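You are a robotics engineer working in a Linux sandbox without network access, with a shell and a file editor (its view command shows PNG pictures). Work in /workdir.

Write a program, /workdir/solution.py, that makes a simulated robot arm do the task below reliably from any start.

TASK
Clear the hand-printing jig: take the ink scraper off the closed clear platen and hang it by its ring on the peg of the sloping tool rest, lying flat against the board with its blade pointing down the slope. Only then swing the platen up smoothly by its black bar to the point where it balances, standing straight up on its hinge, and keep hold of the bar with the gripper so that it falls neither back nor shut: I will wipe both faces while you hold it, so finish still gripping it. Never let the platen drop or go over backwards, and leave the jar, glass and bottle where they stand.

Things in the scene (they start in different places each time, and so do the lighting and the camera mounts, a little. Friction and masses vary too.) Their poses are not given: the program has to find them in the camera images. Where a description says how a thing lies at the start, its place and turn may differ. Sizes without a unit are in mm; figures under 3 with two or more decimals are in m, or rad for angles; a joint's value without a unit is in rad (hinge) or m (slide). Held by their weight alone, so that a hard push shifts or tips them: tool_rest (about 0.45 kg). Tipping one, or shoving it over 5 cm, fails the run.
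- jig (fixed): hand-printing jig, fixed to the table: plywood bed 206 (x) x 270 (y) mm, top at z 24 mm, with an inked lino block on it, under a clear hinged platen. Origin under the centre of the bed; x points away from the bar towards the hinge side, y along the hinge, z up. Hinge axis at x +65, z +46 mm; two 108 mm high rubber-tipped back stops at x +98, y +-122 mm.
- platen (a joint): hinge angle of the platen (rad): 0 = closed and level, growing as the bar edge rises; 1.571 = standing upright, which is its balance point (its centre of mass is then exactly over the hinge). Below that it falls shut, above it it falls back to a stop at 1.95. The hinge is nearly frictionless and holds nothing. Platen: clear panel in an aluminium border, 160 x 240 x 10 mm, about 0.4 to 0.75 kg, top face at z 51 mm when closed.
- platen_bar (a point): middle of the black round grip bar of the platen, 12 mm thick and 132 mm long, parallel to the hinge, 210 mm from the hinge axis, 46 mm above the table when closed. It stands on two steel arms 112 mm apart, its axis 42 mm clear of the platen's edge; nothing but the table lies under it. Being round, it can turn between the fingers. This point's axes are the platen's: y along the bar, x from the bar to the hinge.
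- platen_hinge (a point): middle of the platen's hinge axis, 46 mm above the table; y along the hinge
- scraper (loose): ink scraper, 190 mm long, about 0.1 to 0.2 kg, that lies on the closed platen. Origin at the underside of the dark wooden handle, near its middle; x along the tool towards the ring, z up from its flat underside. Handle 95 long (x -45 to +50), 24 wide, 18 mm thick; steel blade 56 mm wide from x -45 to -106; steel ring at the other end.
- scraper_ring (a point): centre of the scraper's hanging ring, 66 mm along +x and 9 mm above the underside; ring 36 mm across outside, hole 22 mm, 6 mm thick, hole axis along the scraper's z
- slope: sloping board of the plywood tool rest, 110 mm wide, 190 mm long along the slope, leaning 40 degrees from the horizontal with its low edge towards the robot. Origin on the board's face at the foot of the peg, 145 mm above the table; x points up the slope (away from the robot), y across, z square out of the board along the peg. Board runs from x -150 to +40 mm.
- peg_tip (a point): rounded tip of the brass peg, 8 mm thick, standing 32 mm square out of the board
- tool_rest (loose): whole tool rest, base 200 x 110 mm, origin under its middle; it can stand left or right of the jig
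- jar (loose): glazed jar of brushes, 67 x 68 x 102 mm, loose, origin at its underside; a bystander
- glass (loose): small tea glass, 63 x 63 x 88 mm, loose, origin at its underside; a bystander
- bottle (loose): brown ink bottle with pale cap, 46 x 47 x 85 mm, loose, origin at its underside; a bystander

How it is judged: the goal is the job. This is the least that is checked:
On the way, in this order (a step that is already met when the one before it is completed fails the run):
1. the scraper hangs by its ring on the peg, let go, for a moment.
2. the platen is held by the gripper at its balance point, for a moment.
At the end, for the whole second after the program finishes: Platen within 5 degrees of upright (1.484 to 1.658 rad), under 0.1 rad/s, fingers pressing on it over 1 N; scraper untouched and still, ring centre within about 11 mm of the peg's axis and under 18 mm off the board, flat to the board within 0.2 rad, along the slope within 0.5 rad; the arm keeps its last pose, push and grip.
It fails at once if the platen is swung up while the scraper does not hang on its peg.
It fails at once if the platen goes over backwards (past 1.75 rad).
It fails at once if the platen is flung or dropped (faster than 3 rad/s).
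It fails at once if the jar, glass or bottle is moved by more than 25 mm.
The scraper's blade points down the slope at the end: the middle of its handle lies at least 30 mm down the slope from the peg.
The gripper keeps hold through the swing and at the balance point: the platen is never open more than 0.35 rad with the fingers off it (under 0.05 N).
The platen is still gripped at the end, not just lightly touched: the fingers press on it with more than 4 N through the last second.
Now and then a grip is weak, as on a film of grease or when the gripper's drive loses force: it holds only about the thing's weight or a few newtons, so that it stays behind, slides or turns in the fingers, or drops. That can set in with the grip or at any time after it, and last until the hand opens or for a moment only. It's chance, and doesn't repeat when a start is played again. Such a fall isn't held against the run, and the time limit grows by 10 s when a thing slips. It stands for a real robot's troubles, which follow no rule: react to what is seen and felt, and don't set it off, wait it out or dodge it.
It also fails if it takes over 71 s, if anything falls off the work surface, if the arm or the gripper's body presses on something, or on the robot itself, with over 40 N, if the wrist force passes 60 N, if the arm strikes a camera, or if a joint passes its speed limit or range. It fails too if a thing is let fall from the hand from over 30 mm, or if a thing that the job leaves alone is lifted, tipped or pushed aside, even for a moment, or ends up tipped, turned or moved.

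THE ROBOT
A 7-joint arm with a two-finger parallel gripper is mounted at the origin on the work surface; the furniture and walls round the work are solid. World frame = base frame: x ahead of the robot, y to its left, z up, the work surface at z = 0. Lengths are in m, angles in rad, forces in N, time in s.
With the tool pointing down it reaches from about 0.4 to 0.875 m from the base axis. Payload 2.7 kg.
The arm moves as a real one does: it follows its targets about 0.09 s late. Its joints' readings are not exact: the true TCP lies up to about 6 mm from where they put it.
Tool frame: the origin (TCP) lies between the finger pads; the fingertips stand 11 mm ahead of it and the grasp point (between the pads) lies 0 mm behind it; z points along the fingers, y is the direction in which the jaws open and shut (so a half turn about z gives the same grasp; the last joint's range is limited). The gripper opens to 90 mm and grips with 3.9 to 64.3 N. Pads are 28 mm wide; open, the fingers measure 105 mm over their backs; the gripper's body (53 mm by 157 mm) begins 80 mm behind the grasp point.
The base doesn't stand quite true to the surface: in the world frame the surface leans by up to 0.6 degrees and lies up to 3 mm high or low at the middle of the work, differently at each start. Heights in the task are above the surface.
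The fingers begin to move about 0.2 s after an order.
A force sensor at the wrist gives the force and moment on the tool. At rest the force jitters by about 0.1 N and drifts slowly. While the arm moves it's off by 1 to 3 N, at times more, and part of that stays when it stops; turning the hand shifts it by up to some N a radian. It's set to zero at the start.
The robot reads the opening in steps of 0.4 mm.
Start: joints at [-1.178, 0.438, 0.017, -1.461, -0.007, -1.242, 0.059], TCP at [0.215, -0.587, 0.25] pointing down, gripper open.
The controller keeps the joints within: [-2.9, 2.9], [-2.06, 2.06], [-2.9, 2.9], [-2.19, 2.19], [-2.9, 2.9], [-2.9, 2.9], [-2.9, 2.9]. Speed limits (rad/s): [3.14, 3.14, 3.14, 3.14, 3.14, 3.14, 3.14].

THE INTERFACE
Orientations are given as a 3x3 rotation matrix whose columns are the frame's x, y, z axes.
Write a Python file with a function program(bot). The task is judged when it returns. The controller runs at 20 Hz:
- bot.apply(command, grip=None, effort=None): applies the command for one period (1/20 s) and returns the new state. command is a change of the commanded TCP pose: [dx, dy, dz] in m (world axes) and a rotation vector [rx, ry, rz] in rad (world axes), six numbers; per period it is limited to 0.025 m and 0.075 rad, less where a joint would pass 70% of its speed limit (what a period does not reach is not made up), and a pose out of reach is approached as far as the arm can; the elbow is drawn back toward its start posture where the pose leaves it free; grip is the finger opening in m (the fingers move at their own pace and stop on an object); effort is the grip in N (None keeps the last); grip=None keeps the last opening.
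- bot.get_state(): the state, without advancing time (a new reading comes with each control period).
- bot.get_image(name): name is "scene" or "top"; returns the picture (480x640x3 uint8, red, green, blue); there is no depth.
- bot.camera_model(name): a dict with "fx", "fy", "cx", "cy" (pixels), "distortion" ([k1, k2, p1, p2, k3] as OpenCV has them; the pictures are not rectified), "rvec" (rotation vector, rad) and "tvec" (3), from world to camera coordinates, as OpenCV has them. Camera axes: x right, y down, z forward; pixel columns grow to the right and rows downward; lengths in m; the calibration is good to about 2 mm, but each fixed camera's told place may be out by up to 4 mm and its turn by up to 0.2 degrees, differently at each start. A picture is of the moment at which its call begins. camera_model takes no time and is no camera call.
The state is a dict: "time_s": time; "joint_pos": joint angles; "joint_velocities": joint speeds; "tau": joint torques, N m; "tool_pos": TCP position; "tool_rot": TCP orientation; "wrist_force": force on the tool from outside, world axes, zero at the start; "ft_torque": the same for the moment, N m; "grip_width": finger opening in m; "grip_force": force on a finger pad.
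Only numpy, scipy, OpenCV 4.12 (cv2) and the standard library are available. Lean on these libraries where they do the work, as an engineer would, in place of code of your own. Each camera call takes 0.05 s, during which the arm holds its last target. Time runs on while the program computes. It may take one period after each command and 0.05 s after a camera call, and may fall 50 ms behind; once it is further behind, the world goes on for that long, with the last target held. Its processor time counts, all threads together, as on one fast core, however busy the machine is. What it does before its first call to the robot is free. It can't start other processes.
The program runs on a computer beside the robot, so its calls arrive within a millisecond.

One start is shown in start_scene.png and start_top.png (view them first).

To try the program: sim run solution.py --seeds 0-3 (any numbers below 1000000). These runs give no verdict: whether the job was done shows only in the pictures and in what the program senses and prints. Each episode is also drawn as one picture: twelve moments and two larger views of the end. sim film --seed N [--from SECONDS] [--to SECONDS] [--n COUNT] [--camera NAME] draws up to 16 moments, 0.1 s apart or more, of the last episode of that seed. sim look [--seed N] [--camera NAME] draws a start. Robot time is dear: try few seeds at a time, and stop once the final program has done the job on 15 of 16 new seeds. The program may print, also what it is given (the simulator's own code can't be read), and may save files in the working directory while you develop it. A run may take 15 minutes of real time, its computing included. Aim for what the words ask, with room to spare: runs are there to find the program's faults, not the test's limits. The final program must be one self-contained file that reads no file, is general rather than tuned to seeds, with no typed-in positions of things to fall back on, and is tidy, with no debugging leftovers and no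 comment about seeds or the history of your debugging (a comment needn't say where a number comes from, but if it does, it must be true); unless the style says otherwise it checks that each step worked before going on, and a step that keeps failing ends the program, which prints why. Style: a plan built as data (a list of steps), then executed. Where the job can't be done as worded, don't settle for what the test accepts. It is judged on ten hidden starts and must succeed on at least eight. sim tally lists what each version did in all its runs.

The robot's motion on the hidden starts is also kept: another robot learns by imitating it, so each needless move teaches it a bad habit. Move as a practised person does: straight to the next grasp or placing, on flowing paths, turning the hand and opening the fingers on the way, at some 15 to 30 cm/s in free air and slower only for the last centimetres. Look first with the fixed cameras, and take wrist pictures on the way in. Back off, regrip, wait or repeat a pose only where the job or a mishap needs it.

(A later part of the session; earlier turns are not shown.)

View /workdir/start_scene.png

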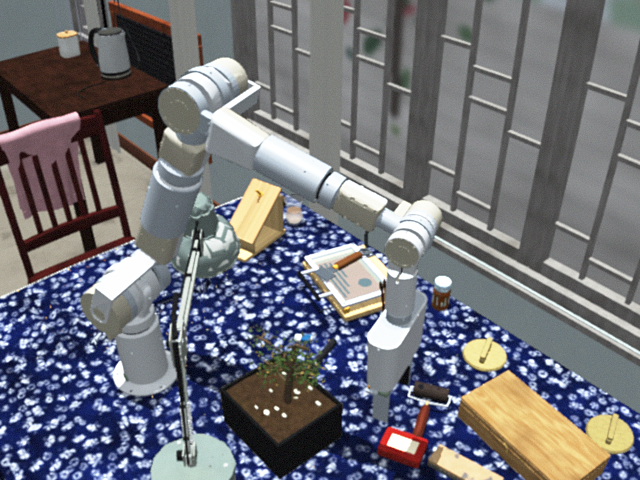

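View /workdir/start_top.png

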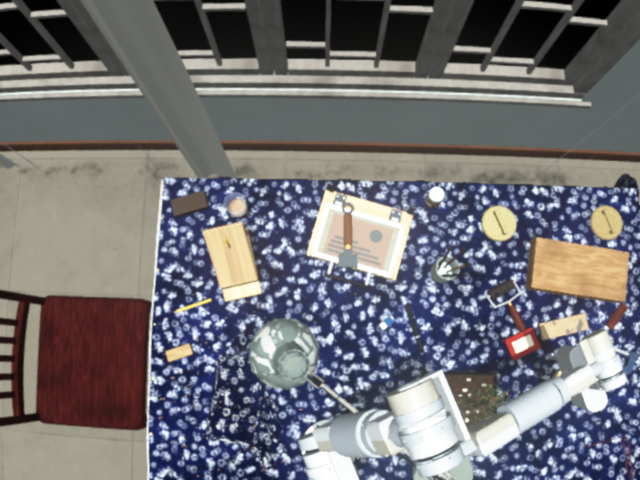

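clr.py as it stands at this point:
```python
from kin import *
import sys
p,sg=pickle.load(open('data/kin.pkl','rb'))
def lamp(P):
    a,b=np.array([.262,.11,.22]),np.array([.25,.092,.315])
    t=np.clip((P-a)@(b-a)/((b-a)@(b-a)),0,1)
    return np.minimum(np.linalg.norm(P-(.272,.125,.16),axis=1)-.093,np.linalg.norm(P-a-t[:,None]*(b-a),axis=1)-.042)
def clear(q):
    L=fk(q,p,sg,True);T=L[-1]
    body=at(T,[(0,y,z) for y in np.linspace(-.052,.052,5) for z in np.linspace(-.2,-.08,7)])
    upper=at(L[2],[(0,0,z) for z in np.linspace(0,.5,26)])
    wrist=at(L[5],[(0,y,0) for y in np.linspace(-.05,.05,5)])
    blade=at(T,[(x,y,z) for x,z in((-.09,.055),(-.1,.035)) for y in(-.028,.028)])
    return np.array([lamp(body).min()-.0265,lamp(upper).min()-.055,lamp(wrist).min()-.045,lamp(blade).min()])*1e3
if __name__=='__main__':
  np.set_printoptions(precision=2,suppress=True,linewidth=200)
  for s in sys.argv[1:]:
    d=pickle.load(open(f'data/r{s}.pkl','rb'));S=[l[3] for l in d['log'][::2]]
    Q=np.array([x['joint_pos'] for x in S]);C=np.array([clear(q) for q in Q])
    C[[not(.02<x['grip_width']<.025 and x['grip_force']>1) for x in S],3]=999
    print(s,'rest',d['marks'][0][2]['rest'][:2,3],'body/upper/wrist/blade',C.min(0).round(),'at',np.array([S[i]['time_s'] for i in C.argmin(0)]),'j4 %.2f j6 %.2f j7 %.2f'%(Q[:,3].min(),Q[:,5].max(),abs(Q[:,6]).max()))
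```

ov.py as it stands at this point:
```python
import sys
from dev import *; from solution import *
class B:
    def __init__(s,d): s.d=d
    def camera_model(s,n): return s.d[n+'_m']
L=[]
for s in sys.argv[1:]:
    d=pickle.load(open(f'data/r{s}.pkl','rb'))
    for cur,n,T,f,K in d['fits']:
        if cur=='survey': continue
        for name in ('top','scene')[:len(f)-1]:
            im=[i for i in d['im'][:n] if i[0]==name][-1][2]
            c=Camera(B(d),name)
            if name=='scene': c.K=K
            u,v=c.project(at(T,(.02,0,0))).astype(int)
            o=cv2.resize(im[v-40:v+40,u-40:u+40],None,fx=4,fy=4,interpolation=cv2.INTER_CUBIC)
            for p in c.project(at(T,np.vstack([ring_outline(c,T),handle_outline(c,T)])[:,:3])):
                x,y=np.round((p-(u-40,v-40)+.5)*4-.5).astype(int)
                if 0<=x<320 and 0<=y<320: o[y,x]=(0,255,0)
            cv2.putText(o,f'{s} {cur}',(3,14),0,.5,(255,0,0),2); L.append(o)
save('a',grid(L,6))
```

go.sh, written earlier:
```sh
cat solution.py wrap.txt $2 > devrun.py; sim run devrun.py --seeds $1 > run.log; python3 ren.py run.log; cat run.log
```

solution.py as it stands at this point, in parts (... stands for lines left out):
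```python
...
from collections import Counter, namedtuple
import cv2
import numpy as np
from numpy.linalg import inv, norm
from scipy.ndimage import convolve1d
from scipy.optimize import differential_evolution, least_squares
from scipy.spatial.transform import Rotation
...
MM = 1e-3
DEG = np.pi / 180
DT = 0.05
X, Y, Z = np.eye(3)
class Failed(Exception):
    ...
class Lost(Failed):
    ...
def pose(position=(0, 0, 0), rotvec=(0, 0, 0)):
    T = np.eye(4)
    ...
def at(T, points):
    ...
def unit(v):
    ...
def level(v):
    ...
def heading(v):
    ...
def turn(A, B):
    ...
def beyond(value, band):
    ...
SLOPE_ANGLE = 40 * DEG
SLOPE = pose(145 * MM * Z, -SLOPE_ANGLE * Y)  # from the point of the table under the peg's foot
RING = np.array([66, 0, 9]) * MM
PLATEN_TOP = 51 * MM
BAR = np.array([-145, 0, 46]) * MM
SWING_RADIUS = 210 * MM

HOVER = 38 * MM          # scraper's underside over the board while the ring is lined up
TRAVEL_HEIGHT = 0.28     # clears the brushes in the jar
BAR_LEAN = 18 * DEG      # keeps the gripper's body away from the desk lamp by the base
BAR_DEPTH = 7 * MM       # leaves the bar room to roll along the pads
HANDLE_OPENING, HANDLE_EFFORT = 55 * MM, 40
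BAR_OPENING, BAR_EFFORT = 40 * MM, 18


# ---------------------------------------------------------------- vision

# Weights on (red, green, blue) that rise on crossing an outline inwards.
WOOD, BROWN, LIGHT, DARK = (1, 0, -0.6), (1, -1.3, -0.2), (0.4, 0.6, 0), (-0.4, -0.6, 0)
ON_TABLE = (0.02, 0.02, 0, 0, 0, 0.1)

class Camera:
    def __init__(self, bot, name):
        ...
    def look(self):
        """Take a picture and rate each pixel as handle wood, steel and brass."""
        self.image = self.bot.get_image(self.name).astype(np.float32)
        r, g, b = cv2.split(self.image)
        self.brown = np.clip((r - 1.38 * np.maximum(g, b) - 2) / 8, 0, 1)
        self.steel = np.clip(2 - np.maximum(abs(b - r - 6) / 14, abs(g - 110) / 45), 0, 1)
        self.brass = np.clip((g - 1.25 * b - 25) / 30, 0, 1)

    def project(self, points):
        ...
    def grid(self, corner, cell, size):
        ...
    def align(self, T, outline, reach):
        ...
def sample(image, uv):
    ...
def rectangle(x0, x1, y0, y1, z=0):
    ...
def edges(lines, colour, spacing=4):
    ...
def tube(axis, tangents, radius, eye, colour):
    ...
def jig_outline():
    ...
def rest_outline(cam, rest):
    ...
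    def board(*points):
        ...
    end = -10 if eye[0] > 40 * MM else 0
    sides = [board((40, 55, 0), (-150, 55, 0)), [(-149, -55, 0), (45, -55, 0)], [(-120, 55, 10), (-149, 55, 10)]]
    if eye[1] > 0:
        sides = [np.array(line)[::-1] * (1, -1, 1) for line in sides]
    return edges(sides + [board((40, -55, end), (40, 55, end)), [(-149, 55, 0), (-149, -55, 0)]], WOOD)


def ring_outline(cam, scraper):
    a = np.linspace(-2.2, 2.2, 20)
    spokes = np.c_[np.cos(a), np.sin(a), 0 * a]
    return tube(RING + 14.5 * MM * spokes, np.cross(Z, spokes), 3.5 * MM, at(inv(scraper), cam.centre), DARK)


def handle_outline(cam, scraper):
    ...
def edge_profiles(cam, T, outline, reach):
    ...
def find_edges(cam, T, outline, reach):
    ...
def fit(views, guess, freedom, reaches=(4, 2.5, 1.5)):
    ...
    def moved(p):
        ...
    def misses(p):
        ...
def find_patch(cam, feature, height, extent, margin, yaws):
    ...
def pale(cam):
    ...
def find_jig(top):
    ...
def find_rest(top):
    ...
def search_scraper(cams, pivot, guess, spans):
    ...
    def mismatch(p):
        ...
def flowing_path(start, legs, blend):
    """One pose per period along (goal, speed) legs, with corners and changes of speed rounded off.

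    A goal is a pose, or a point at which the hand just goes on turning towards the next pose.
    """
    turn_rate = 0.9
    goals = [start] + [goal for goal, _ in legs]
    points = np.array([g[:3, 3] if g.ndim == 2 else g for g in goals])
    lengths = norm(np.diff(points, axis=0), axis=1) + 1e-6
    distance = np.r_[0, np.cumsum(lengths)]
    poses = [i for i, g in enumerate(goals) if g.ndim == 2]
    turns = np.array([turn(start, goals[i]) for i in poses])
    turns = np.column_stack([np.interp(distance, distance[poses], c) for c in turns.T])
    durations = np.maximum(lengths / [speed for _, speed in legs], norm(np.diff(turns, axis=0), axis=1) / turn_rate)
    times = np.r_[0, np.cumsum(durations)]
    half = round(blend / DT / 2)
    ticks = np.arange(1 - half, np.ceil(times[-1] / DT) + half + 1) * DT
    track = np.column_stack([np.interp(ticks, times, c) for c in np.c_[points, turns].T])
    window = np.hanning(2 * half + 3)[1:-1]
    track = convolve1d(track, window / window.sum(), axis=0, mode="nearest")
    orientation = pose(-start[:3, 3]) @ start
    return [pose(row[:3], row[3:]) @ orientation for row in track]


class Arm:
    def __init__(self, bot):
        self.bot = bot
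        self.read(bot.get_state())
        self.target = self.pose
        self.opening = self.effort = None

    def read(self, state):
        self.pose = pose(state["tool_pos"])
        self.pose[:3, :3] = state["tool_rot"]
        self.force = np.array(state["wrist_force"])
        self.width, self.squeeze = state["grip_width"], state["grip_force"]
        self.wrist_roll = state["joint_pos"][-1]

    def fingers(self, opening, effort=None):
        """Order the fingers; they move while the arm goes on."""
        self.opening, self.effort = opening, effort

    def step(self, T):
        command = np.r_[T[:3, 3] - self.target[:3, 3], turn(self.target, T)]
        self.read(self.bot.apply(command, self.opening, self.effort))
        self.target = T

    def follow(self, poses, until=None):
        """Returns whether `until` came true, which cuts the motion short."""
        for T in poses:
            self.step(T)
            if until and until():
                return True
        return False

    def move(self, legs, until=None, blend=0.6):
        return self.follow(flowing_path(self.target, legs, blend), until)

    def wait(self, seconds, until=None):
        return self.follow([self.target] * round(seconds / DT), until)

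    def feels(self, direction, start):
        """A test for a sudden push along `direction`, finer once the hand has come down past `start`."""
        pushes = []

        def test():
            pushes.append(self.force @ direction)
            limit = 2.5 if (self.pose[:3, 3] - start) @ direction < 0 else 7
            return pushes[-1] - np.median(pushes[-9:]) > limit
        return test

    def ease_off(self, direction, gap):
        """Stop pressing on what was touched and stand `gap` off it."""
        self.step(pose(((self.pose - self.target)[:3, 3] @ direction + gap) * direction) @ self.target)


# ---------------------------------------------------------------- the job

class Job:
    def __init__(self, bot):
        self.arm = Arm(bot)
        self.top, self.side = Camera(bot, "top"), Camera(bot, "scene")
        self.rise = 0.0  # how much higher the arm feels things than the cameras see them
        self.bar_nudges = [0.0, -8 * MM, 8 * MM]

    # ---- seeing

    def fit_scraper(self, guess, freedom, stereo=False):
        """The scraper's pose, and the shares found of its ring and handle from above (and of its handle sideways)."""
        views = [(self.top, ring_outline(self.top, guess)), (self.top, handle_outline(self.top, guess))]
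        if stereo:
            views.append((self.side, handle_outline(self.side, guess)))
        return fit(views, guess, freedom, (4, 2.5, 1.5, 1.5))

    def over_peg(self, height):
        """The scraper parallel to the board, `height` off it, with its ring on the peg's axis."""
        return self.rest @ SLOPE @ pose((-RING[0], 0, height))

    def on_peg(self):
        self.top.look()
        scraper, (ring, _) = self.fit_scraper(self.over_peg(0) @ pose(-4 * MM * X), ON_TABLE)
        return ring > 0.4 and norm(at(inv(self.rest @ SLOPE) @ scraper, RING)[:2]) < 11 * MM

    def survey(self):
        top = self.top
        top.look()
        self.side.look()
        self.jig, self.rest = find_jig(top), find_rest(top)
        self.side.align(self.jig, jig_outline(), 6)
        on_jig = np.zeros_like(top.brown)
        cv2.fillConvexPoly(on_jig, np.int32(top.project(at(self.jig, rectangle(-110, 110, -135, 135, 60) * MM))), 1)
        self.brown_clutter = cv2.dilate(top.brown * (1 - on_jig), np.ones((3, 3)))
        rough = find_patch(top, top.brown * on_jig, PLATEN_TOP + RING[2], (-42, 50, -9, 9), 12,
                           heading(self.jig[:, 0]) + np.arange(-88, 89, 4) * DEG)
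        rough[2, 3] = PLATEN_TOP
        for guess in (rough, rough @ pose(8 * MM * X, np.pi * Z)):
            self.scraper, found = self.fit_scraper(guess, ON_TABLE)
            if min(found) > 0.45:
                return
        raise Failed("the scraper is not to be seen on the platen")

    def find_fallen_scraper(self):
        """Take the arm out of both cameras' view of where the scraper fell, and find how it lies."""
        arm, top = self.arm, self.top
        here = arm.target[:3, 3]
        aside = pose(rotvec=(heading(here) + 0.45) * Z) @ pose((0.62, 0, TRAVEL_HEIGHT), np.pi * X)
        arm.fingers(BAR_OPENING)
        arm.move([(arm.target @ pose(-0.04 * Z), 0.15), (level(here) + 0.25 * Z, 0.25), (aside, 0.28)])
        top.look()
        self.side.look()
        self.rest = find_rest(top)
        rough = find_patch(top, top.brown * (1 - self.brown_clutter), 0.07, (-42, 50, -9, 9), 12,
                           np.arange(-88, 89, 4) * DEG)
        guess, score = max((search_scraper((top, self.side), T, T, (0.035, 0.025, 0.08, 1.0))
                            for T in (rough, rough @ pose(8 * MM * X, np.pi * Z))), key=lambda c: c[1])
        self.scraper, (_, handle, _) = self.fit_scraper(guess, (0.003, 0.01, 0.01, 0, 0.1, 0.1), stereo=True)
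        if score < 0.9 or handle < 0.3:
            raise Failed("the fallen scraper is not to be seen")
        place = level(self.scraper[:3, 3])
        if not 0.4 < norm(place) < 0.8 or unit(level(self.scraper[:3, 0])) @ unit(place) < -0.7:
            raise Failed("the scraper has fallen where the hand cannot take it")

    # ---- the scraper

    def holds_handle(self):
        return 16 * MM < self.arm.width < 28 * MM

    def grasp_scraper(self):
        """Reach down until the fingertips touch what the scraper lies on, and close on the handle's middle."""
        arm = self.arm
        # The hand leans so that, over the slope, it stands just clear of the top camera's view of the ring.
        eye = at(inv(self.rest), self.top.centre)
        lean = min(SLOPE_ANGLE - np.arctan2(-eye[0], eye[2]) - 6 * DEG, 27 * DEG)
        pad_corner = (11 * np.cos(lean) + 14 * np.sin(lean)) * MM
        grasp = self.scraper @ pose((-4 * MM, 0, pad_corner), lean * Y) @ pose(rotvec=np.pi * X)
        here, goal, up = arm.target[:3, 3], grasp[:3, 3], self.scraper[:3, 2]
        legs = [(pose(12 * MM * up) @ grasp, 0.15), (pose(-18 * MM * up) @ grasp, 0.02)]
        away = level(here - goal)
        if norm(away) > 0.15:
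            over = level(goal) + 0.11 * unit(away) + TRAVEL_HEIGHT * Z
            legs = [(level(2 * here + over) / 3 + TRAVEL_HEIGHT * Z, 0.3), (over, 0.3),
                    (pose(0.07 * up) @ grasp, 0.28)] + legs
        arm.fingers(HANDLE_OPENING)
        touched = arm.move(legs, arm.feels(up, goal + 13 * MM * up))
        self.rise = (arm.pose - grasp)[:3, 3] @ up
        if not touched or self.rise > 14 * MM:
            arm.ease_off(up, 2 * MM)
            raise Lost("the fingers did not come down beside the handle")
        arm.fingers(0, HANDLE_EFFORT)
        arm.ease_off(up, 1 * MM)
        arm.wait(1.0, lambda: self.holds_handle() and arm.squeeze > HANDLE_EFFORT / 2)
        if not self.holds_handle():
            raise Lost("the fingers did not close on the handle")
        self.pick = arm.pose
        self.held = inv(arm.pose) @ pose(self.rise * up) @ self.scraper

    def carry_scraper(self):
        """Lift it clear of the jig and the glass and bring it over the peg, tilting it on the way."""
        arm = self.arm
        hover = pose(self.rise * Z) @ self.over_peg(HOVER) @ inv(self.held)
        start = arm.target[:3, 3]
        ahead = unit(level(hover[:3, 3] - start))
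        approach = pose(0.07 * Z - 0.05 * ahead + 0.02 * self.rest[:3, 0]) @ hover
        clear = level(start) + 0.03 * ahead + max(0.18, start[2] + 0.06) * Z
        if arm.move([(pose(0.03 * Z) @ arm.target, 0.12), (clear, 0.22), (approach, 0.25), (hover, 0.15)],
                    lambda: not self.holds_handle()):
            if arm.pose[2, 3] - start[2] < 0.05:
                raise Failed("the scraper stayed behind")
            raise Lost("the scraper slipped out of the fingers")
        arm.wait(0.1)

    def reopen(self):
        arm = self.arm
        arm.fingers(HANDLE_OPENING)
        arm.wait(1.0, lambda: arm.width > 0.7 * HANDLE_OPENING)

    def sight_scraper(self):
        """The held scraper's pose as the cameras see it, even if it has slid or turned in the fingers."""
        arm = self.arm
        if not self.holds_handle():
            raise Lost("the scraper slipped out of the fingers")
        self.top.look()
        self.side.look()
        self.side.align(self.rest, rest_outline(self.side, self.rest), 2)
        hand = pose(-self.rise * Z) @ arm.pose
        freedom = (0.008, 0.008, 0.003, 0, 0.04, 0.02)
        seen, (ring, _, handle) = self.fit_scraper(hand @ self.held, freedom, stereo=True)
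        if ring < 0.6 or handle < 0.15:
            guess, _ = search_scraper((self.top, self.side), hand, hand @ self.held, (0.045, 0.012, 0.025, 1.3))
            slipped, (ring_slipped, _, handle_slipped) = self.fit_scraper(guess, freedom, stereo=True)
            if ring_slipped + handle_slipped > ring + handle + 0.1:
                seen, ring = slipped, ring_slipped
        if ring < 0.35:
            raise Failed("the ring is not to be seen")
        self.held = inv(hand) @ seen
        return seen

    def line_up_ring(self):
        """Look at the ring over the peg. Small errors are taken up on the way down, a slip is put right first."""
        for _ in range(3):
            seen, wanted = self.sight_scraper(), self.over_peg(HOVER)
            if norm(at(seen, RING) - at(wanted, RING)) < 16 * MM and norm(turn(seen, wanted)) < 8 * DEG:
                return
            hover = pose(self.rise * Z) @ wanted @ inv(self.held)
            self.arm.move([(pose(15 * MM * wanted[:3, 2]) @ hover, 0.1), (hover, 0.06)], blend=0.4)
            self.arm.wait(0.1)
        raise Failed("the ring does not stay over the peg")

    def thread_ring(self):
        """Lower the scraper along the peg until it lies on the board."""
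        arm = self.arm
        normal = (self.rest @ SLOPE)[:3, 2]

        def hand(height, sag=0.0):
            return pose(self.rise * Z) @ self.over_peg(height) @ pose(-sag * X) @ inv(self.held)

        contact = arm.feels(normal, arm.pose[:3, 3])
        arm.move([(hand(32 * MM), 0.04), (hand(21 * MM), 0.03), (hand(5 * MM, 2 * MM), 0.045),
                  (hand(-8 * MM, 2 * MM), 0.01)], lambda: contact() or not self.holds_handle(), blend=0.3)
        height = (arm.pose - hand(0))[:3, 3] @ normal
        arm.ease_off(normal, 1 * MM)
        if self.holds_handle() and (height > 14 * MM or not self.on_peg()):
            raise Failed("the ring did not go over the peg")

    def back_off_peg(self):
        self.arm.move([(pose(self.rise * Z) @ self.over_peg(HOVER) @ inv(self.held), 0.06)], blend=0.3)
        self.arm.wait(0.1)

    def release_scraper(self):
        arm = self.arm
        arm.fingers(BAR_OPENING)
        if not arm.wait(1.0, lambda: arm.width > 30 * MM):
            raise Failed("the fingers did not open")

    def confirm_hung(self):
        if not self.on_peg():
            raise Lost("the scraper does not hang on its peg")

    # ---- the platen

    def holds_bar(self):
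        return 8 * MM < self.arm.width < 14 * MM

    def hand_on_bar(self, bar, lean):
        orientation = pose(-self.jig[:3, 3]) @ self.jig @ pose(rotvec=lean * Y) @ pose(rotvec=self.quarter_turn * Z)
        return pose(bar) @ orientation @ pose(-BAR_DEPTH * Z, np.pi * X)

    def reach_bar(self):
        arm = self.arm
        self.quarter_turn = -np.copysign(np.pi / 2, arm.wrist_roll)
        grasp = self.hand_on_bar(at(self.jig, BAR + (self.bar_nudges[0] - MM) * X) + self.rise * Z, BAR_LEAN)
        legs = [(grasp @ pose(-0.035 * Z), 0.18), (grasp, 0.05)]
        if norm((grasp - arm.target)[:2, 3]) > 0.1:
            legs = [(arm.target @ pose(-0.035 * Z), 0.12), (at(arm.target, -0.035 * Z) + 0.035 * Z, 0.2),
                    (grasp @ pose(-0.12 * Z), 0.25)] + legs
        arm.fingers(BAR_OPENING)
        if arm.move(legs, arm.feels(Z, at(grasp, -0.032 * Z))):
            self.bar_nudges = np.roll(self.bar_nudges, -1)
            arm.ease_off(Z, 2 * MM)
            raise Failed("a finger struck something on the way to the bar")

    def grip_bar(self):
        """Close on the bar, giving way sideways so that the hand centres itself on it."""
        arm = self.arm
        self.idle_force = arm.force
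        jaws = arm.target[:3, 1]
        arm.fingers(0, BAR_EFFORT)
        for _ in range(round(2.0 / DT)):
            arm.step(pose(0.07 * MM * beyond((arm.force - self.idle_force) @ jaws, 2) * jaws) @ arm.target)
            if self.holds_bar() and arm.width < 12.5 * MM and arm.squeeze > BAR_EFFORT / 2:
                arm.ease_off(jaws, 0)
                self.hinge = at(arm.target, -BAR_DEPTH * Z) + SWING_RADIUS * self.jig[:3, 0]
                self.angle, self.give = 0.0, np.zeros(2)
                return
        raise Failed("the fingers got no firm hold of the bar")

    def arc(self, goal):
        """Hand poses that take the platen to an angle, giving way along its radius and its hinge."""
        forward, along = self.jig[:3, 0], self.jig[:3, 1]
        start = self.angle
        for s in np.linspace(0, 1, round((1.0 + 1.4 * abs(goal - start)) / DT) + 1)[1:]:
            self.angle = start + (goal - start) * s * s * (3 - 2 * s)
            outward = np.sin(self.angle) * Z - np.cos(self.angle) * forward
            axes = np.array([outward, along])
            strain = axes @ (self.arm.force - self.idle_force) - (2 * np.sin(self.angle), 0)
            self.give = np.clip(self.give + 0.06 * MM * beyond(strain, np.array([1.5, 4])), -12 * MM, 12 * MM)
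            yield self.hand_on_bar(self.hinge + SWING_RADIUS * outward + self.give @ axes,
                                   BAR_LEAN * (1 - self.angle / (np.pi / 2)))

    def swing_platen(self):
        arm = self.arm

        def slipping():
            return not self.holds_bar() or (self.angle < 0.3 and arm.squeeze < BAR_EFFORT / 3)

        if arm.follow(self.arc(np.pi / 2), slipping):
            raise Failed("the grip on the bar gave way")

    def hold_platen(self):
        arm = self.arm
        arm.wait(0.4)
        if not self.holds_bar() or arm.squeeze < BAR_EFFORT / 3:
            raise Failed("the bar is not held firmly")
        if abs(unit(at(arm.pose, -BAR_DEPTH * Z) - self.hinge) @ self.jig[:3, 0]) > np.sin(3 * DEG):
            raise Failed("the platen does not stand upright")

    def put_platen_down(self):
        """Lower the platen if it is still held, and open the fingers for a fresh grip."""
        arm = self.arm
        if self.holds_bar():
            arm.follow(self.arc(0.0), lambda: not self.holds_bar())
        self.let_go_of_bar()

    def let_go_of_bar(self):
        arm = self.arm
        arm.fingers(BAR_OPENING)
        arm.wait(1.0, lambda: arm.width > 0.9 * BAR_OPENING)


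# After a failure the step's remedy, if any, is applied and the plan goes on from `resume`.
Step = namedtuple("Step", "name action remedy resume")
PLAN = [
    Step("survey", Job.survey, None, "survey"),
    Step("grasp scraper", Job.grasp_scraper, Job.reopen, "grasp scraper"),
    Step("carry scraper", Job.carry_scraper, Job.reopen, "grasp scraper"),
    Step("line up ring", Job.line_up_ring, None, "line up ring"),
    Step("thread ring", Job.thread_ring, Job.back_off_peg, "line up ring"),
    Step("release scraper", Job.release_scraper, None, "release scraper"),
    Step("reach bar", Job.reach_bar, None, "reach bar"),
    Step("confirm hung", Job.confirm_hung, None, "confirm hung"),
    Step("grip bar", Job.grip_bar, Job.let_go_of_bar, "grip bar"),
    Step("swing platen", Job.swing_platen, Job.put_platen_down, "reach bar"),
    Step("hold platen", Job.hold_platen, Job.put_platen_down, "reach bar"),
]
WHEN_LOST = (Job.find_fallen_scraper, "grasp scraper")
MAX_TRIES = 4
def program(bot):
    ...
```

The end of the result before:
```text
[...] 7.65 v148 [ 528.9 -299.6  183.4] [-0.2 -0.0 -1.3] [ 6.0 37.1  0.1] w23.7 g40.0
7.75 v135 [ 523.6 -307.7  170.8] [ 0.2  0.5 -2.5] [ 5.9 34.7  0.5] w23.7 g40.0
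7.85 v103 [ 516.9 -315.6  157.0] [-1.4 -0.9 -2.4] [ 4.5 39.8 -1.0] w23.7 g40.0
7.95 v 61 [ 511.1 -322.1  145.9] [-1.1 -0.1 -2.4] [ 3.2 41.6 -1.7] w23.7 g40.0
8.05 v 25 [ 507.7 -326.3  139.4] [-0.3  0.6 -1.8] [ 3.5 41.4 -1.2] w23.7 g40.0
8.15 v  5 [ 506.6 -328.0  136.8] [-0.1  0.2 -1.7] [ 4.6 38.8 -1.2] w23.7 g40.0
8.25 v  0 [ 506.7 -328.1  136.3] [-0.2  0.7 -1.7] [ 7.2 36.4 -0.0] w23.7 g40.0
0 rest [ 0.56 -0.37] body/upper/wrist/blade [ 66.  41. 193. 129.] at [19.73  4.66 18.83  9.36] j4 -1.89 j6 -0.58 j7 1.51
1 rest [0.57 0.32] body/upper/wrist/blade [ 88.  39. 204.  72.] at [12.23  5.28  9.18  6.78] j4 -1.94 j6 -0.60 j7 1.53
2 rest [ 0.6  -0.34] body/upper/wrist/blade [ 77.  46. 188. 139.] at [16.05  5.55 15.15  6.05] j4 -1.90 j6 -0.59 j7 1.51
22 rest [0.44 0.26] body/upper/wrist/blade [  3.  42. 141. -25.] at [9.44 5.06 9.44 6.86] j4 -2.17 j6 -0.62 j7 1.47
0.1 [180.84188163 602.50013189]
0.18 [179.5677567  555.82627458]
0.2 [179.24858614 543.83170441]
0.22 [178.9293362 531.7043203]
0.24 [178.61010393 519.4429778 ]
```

```bash
cd /workdir; cat > ed.py <<'E'
def edit(pairs,f='solution.py'):
    s=open(f).read()
    for a,b in pairs:
        assert s.count(a)==1,(s.count(a),a)
        s=s.replace(a,b)
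    open(f,'w').write(s)
def between(a,b,f='solution.py'):
    s=open(f).read(); i=s.index(a); return s[i:s.index(b,i)]
E
python3 - <<'E'
from ed import *
edit([
("TRAVEL_HEIGHT = 0.28     # clears the brushes in the jar\n","TRAVEL_HEIGHT = 0.29     # clears the brushes in the jar\nLEFT_LANE = 0.49         # carried leftwards at least this far out, the blade clears the desk lamp by the base\n"),
("away from the desk lamp by the base\nBAR_DEPTH","away from that lamp\nBAR_DEPTH"),
("BAR_OPENING, BAR_EFFORT = 40 * MM, 18\n","BAR_OPENING, BAR_EFFORT = 40 * MM, 18\nFULL_EFFORT = 64\n"),
("np.clip((r - 1.38 * np.maximum(g, b) - 2) / 8, 0, 1)","np.clip((r - np.maximum(g, b) - np.maximum(0.55 * g - 17, 7)) / 8, 0, 1)"),
("def ring_outline(cam, scraper):\n","def ring_outline(cam, scraper, colour=DARK):\n"),
("at(inv(scraper), cam.centre), DARK)","at(inv(scraper), cam.centre), colour)"),
("""        self.read(self.bot.apply(command, self.opening, self.effort))
        self.target = T
""","""        self.read(self.bot.apply(command, self.opening, FULL_EFFORT if self.grip_is_weak() else self.effort))
        self.target = T
        self.gripping = self.opening == 0 and (self.gripping or self.squeeze > 0.9 * self.effort)

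    def grip_is_weak(self):
        \"\"\"Whether a grip has lost its force, in which case the fingers are told to squeeze harder.\"\"\"
        return self.gripping and self.squeeze < self.effort / 2
"""),
("        self.opening = self.effort = None\n","        self.fingers(None)\n"),
("        self.opening, self.effort = opening, effort\n","        self.opening, self.effort, self.gripping = opening, effort, False\n"),
(between("    def fit_scraper","    def over_peg"),'''    def fit_scraper(self, guess, freedom, stereo=False):
        """The scraper's pose, and the shares found of its ring and handle from above (and of both from the side)."""
        views = [(self.top, ring_outline(self.top, guess)), (self.top, handle_outline(self.top, guess))]
        if stereo:  # from the side, the ring counts only where it stands out strongly
            ring = ring_outline(self.side, guess, np.divide(DARK, 4))
            views.append((self.side, np.vstack([ring, handle_outline(self.side, guess)])))
        return fit(views, guess, freedom, (4, 2.5, 1.5, 1.5))

'''),
(between("        # The hand leans so that","        pad_corner"),'''        # Part of the slope's angle is taken up here: enough to spare the elbow at a near tool rest,
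        # little enough at a far one that the wrist does not hide the ring from the top camera.
        lean = np.interp(norm(self.rest[:2, 3]), (0.50, 0.66), (32, 18)) * DEG
'''),
("        arm.ease_off(up, 1 * MM)\n","        arm.ease_off(up, 2 * MM)\n"),
(between("        arm.wait(1.0, lambda: self.holds_handle() and","        self.pick ="),'''        firm = arm.wait(1.0, lambda: self.holds_handle() and arm.gripping)
        if not self.holds_handle():
            raise Lost("the fingers did not close on the handle")
        if not firm:
            raise Failed("the grip on the handle is weak")
'''),
(between("        approach = pose(0.07","    def reopen"),'''        outward = max(0.02, LEFT_LANE - hover[0, 3]) if ahead[1] > 0 else 0.02
        upward = max(0.07, 0.02 + outward * np.tan(SLOPE_ANGLE))
        approach = pose(upward * Z + outward * self.rest[:3, 0] - 0.04 * ahead) @ hover
        clear = level(start) + 0.03 * ahead + max(0.18, start[2] + 0.06) * Z

        def just_lifted():
            return norm(arm.pose[:3, 3] - start) < 0.05

        if arm.move([(pose(0.03 * Z) @ arm.target, 0.12), (clear, 0.22), (approach, 0.25), (hover, 0.15)],
                    lambda: not self.holds_handle() or (just_lifted() and arm.grip_is_weak())):
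            if just_lifted():
                raise Failed("the grip gave way on lifting")
            raise Lost("the scraper slipped out of the fingers")
        arm.wait(0.1)

    def put_scraper_back(self):
        if self.holds_handle():
            self.arm.move([(self.pick, 0.1)], lambda: not self.holds_handle(), blend=0.2)
        self.reopen()

'''),
(between("        freedom = (0.008","        if ring < 0.35"),'''        freedom = (0.008, 0.008, 0.005, 0, 0.07, 0.02)
        seen, (ring, _, flank) = self.fit_scraper(hand @ self.held, freedom, stereo=True)
        if ring < 0.6 or flank < 0.2:
            guess, _ = search_scraper((self.top, self.side), hand, hand @ self.held, (0.045, 0.012, 0.025, 1.3))
            slipped, (new_ring, _, new_flank) = self.fit_scraper(guess, freedom, stereo=True)
            if new_ring + 2 * new_flank > ring + 2 * flank + 0.15:
                seen, ring, flank = slipped, new_ring, new_flank
'''),
("        if ring < 0.35:\n","        if ring < 0.35 and flank < 0.25:\n"),
("Job.carry_scraper, Job.reopen,","Job.carry_scraper, Job.put_scraper_back,"),
("(2 * np.sin(self.angle), 0)","(2 * np.sin(2 * self.angle), 0)"),
("-12 * MM, 12 * MM)\n","-15 * MM, 8 * MM)\n"),
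("(self.angle < 0.3 and arm.squeeze < BAR_EFFORT / 3)","(self.angle < 0.3 and arm.grip_is_weak())"),
("arm.width < 12.5 * MM and arm.squeeze > BAR_EFFORT / 2:","arm.width < 12.5 * MM and arm.squeeze > 0.9 * BAR_EFFORT:"),
("if not self.holds_bar() or arm.squeeze < BAR_EFFORT / 3:","if not self.holds_bar() or arm.grip_is_weak():"),
])
edit([("w=[l[3]['time_s'] for l in r.log if l[1]==0 and l[3]['grip_force']<0.5*l[2]","w=[(l[3]['time_s'],l[3]['grip_force']) for l in r.log if l[1]==0 and l[3]['grip_force']<0.5*l[2]"),
("print('WEAK',np.array(w))","print('WEAK',' '.join('%.1f:%.0f'%x for x in w[::max(1,len(w)//14)]))")],'wrap.txt')
E
sed -i 's#cat run.log#grep -v -e "^  printed" -e drawn run.log | sed "s/(forces.*limit)//"#' go.sh
bash go.sh 3-10; python3 clr.py 3 4 5 6 7 8 9 10; python3 ov.py 3 4 5 6 7 8 9 10
```

View /workdir/pics/a.png

```text
seed 3: ran (20.17 s, 0.22 s of it while the program computed)
  peaks : {'wrist_N': 14.66, 'joint_speed': 0.32}
    cff660b9
    The scraper hangs on its peg and the platen is held upright.
    [[97 97]] | survey@0.0 F0 | grasp@5.4 F15 rise -6.2 | carry@8.4 F11 | [[87 27 40] [ 1.5 -0.5 46.1] [-0.   0.6  0.6]] | line@8.4 F0 | [[100  17] [-1.1  1.9  9. ] [ 0.  -0.  -1.1]] | thread@10.2 F8 ring [-0.4  0.7  8.1] | release@10.6 F4 | reach@14.6 F3 | [[100  72] [-7.4  2.2  9. ] [-0. -0.  0.]] | confirm@14.6 F0 | grip@15.2 F3 hinge [-1.   0.  -6.3] | swing@18.4 F11 | hold@18.8 F0 give [ 1.  -1.7] F [-1.  -1.8  5.8] g 18
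seed 4: ran (20.12 s, 0.22 s of it while the program computed)
  peaks : {'wrist_N': 15.91, 'joint_speed': 0.27}
    28518aa2
    The scraper hangs on its peg and the platen is held upright.
    [[100 100]] | survey@0.0 F0 | grasp@5.2 F14 rise -1.2 | carry@7.9 F7 | [[92 57 51] [ 0.7  2.5 46.9] [-0.1 -0.7 -0.3]] | line@7.9 F0 | [[97 32] [ 1.5 -2.4  9. ] [ 0.  -0.  -1.7]] | thread@10.3 F7 ring [-1.  -0.3  3.2] | release@10.6 F4 | reach@14.5 F2 | [[100  50] [-6.1 -2.5  9. ] [-0.   0.   0.2]] | confirm@14.5 F0 | grip@15.1 F11 hinge [ 2.  -0.  -2.1] | swing@18.3 F14 | hold@18.7 F5 give [-8.7  0. ] F [-2.   4.4  4.3] g 18
seed 5: ran (19.66 s, 0.21 s of it while the program computed)
  peaks : {'wrist_N': 20.78, 'joint_speed': 0.37}
    099cdbb2
    The scraper hangs on its peg and the platen is held upright.
    [[100  97]] | survey@0.0 F0 | grasp@5.1 F14 rise -5.5 | carry@7.9 F14 | [[80 45 52] [ 2.7  4.5 48.5] [0.  1.1 1.2]] | line@7.9 F0 | [[100  25] [0.1 2.8 9. ] [ 0.  -0.   2.3]] | thread@9.8 F7 ring [-0.2  1.3  8.3] | release@10.2 F3 | reach@14.1 F4 | [[100  12] [-7.7  2.6  9. ] [ 0.   0.  -0.9]] | confirm@14.1 F0 | grip@14.7 F3 hinge [-0.5  0.  -5.7] | swing@17.9 F20 | hold@18.3 F1 give [-10.8  -4.1] F [-0.7  5.4  3.6] g 18
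seed 6: ran (19.21 s, 0.31 s of it while the program computed)
  peaks : {'wrist_N': 22.74, 'joint_speed': 0.39}
    5b212e9f
    The scraper hangs on its peg and the platen is held upright.
    [[100  72]] | survey@0.0 F0 | grasp@5.0 F13 rise -2.8 | carry@7.9 F11 | [[100  20  18] [ 4.1  0.  48.1] [ 0.1 -2.3  1.7]] | [[97 15 21] [-11.4  -5.6  26. ] [ 0.  17.2 -0.2]] | line@7.9 F0 | [[100  10] [-4.  -0.6  9. ] [-0.   0.   3.5]] | thread@9.6 F6 ring [-1.4 -0.7 11.3] | release@10.0 F5 | reach@13.6 F3 | [[100  50] [-6.7 -1.4  9. ] [-0.  -0.  -0.6]] | confirm@13.6 F0 | grip@14.2 F14 hinge [-4.9  0.  -1.5] | swing@17.4 F31 | hold@17.8 F1 give [-10.5  -3. ] F [-0.4  4.7  4.3] g 18
seed 7: ran (19.85 s, 0.2 s of it while the program computed)
  peaks : {'wrist_N': 14.48, 'joint_speed': 0.33}
    abe8748d
    The scraper hangs on its peg and the platen is held upright.
    [[100  95]] | survey@0.0 F0 | grasp@5.1 F15 rise -2.7 | carry@7.8 F3 | [[60 35 48] [-4.9  4.2 43.3] [-0.1  0.7  0.1]] | line@7.8 F0 | [[95 32] [ 0.1 -0.8  9. ] [ 0.  -0.  -0.9]] | thread@9.7 F7 ring [-1.  -0.5  8.3] | release@10.1 F7 | reach@14.2 F3 | [[100  95] [-8.  0.  9.] [-0.   0.   0.7]] | confirm@14.2 F0 | grip@14.8 F18 hinge [-4.1  0.  -1.7] | swing@18.1 F12 | hold@18.4 F4 give [-1.3 -1.4] F [-2.9 -4.1  9.1] g 18
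seed 8: ran (20.76 s, 0.21 s of it while the program computed)
  peaks : {'wrist_N': 19.92, 'joint_speed': 0.26}
    052732bd
    The scraper hangs on its peg and the platen is held upright.
    [[72 97]] | survey@0.0 F0 | grasp@5.4 F13 rise -4.8 | carry@8.8 F3 | [[92 20 55] [ 2.1  1.  45.9] [-0.   1.3  0.7]] | line@8.8 F0 | [[100  35] [-1.8 -0.5  9. ] [ 0.  -0.  -0.8]] | thread@10.6 F8 ring [-1.1 -0.8  9.2] | release@11.0 F3 | reach@15.2 F6 | [[100  90] [-6.5 -0.2  9. ] [-0.  -0.  -0.2]] | confirm@15.2 F0 | grip@15.8 F4 hinge [-0.8 -0.  -4.8] | swing@19.0 F16 | hold@19.4 F2 give [-9.2 -2.4] F [-1.8  4.8  5.6] g 18
seed 9: ran (20.76 s, 0.21 s of it while the program computed)
  peaks : {'wrist_N': 24.82, 'joint_speed': 0.17}
    2995865b
    The scraper hangs on its peg and the platen is held upright.
    [[ 97 100]] | survey@0.0 F0 | grasp@5.3 F8 rise -5.3 | carry@8.7 F4 | [[97  2 56] [-4.   3.1 40.4] [-0.   0.8  0.3]] | line@8.7 F0 | [[80  0] [-1.1  0.   9. ] [-0.  0. -2.]] | thread@10.5 F8 ring [-1.1 -0.4  8.8] | release@10.9 F6 | reach@15.2 F3 | [[95 75] [-7.5 -0.3  9. ] [-0.  -0.  -0.2]] | confirm@15.2 F0 | grip@15.8 F25 hinge [-7.9 -0.  -3.1] | swing@19.0 F39 | hold@19.4 F1 give [-11.4   0.7] F [-0.9 -4.2  3.5] g 18
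seed 10: ran (22.95 s, 0.2 s of it while the program computed)
  peaks : {'wrist_N': 19.64, 'joint_speed': 0.33}
    4118e377
    carry scraper: the grip gave way on lifting
    The scraper hangs on its peg and the platen is held upright.
    [[95 95]] | survey@0.0 F0 | grasp@4.7 F10 rise -3.4 | carry@4.8 F1 | grasp@7.5 F17 rise -3.6 | carry@10.8 F12 | [[100  37  41] [-4.3  8.5 47.1] [-0.  -0.7  0.1]] | line@10.8 F0 | [[100  35] [ 0.7 -1.3  9. ] [ 0.   0.  -1.1]] | thread@12.8 F5 ring [-0.8 -1.1  8.4] | release@13.2 F5 | reach@17.4 F3 | [[100 100] [-5.7  0.   9. ] [0.  0.  0.5]] | confirm@17.4 F0 | grip@17.9 F4 hinge [-1.7 -0.  -3.4] | swing@21.1 F18 | hold@21.6 F6 give [-9.4 -0.4] F [-2.1 -4.3  7.5] g 18
    WEAK 4.6:0 4.8:19 4.9:16 5.0:16 5.0:16 5.0:16 5.1:16
8 run
3 rest [ 0.64 -0.31] body/upper/wrist/blade [105.  45. 217. 168.] at [15.77  4.87 14.87  6.27] j4 -1.85 j6 -0.52 j7 1.49
4 rest [0.59 0.34] body/upper/wrist/blade [ 17.  65. 172.  88.] at [14.97  4.67 14.97  6.27] j4 -1.94 j6 -0.51 j7 1.74
5 rest [ 0.61 -0.34] body/upper/wrist/blade [ 95.  58. 211. 166.] at [15.26  5.36 14.36  5.86] j4 -1.91 j6 -0.46 j7 1.35
6 rest [ 0.63 -0.33] body/upper/wrist/blade [131.  41. 236. 205.] at [14.86  5.38 13.96  5.88] j4 -1.80 j6 -0.68 j7 1.47
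7 rest [0.65 0.24] body/upper/wrist/blade [ 84.  48. 178. 140.] at [15.45  4.55  9.25  6.55] j4 -1.93 j6 -0.47 j7 1.88
8 rest [ 0.57 -0.33] body/upper/wrist/blade [ 56.  49. 191. 133.] at [16.36  4.86 15.46  6.46] j4 -1.98 j6 -0.46 j7 1.43
9 rest [ 0.47 -0.37] body/upper/wrist/blade [ 90.  48. 188. 147.] at [16.36  4.76 15.96  6.26] j4 -2.01 j6 -0.58 j7 1.61
10 rest [0.6  0.27] body/upper/wrist/blade [ 97.  50. 177.  93.] at [14.8   7.75 12.55  9.55] j4 -2.00 j6 -0.48 j7 1.68
```

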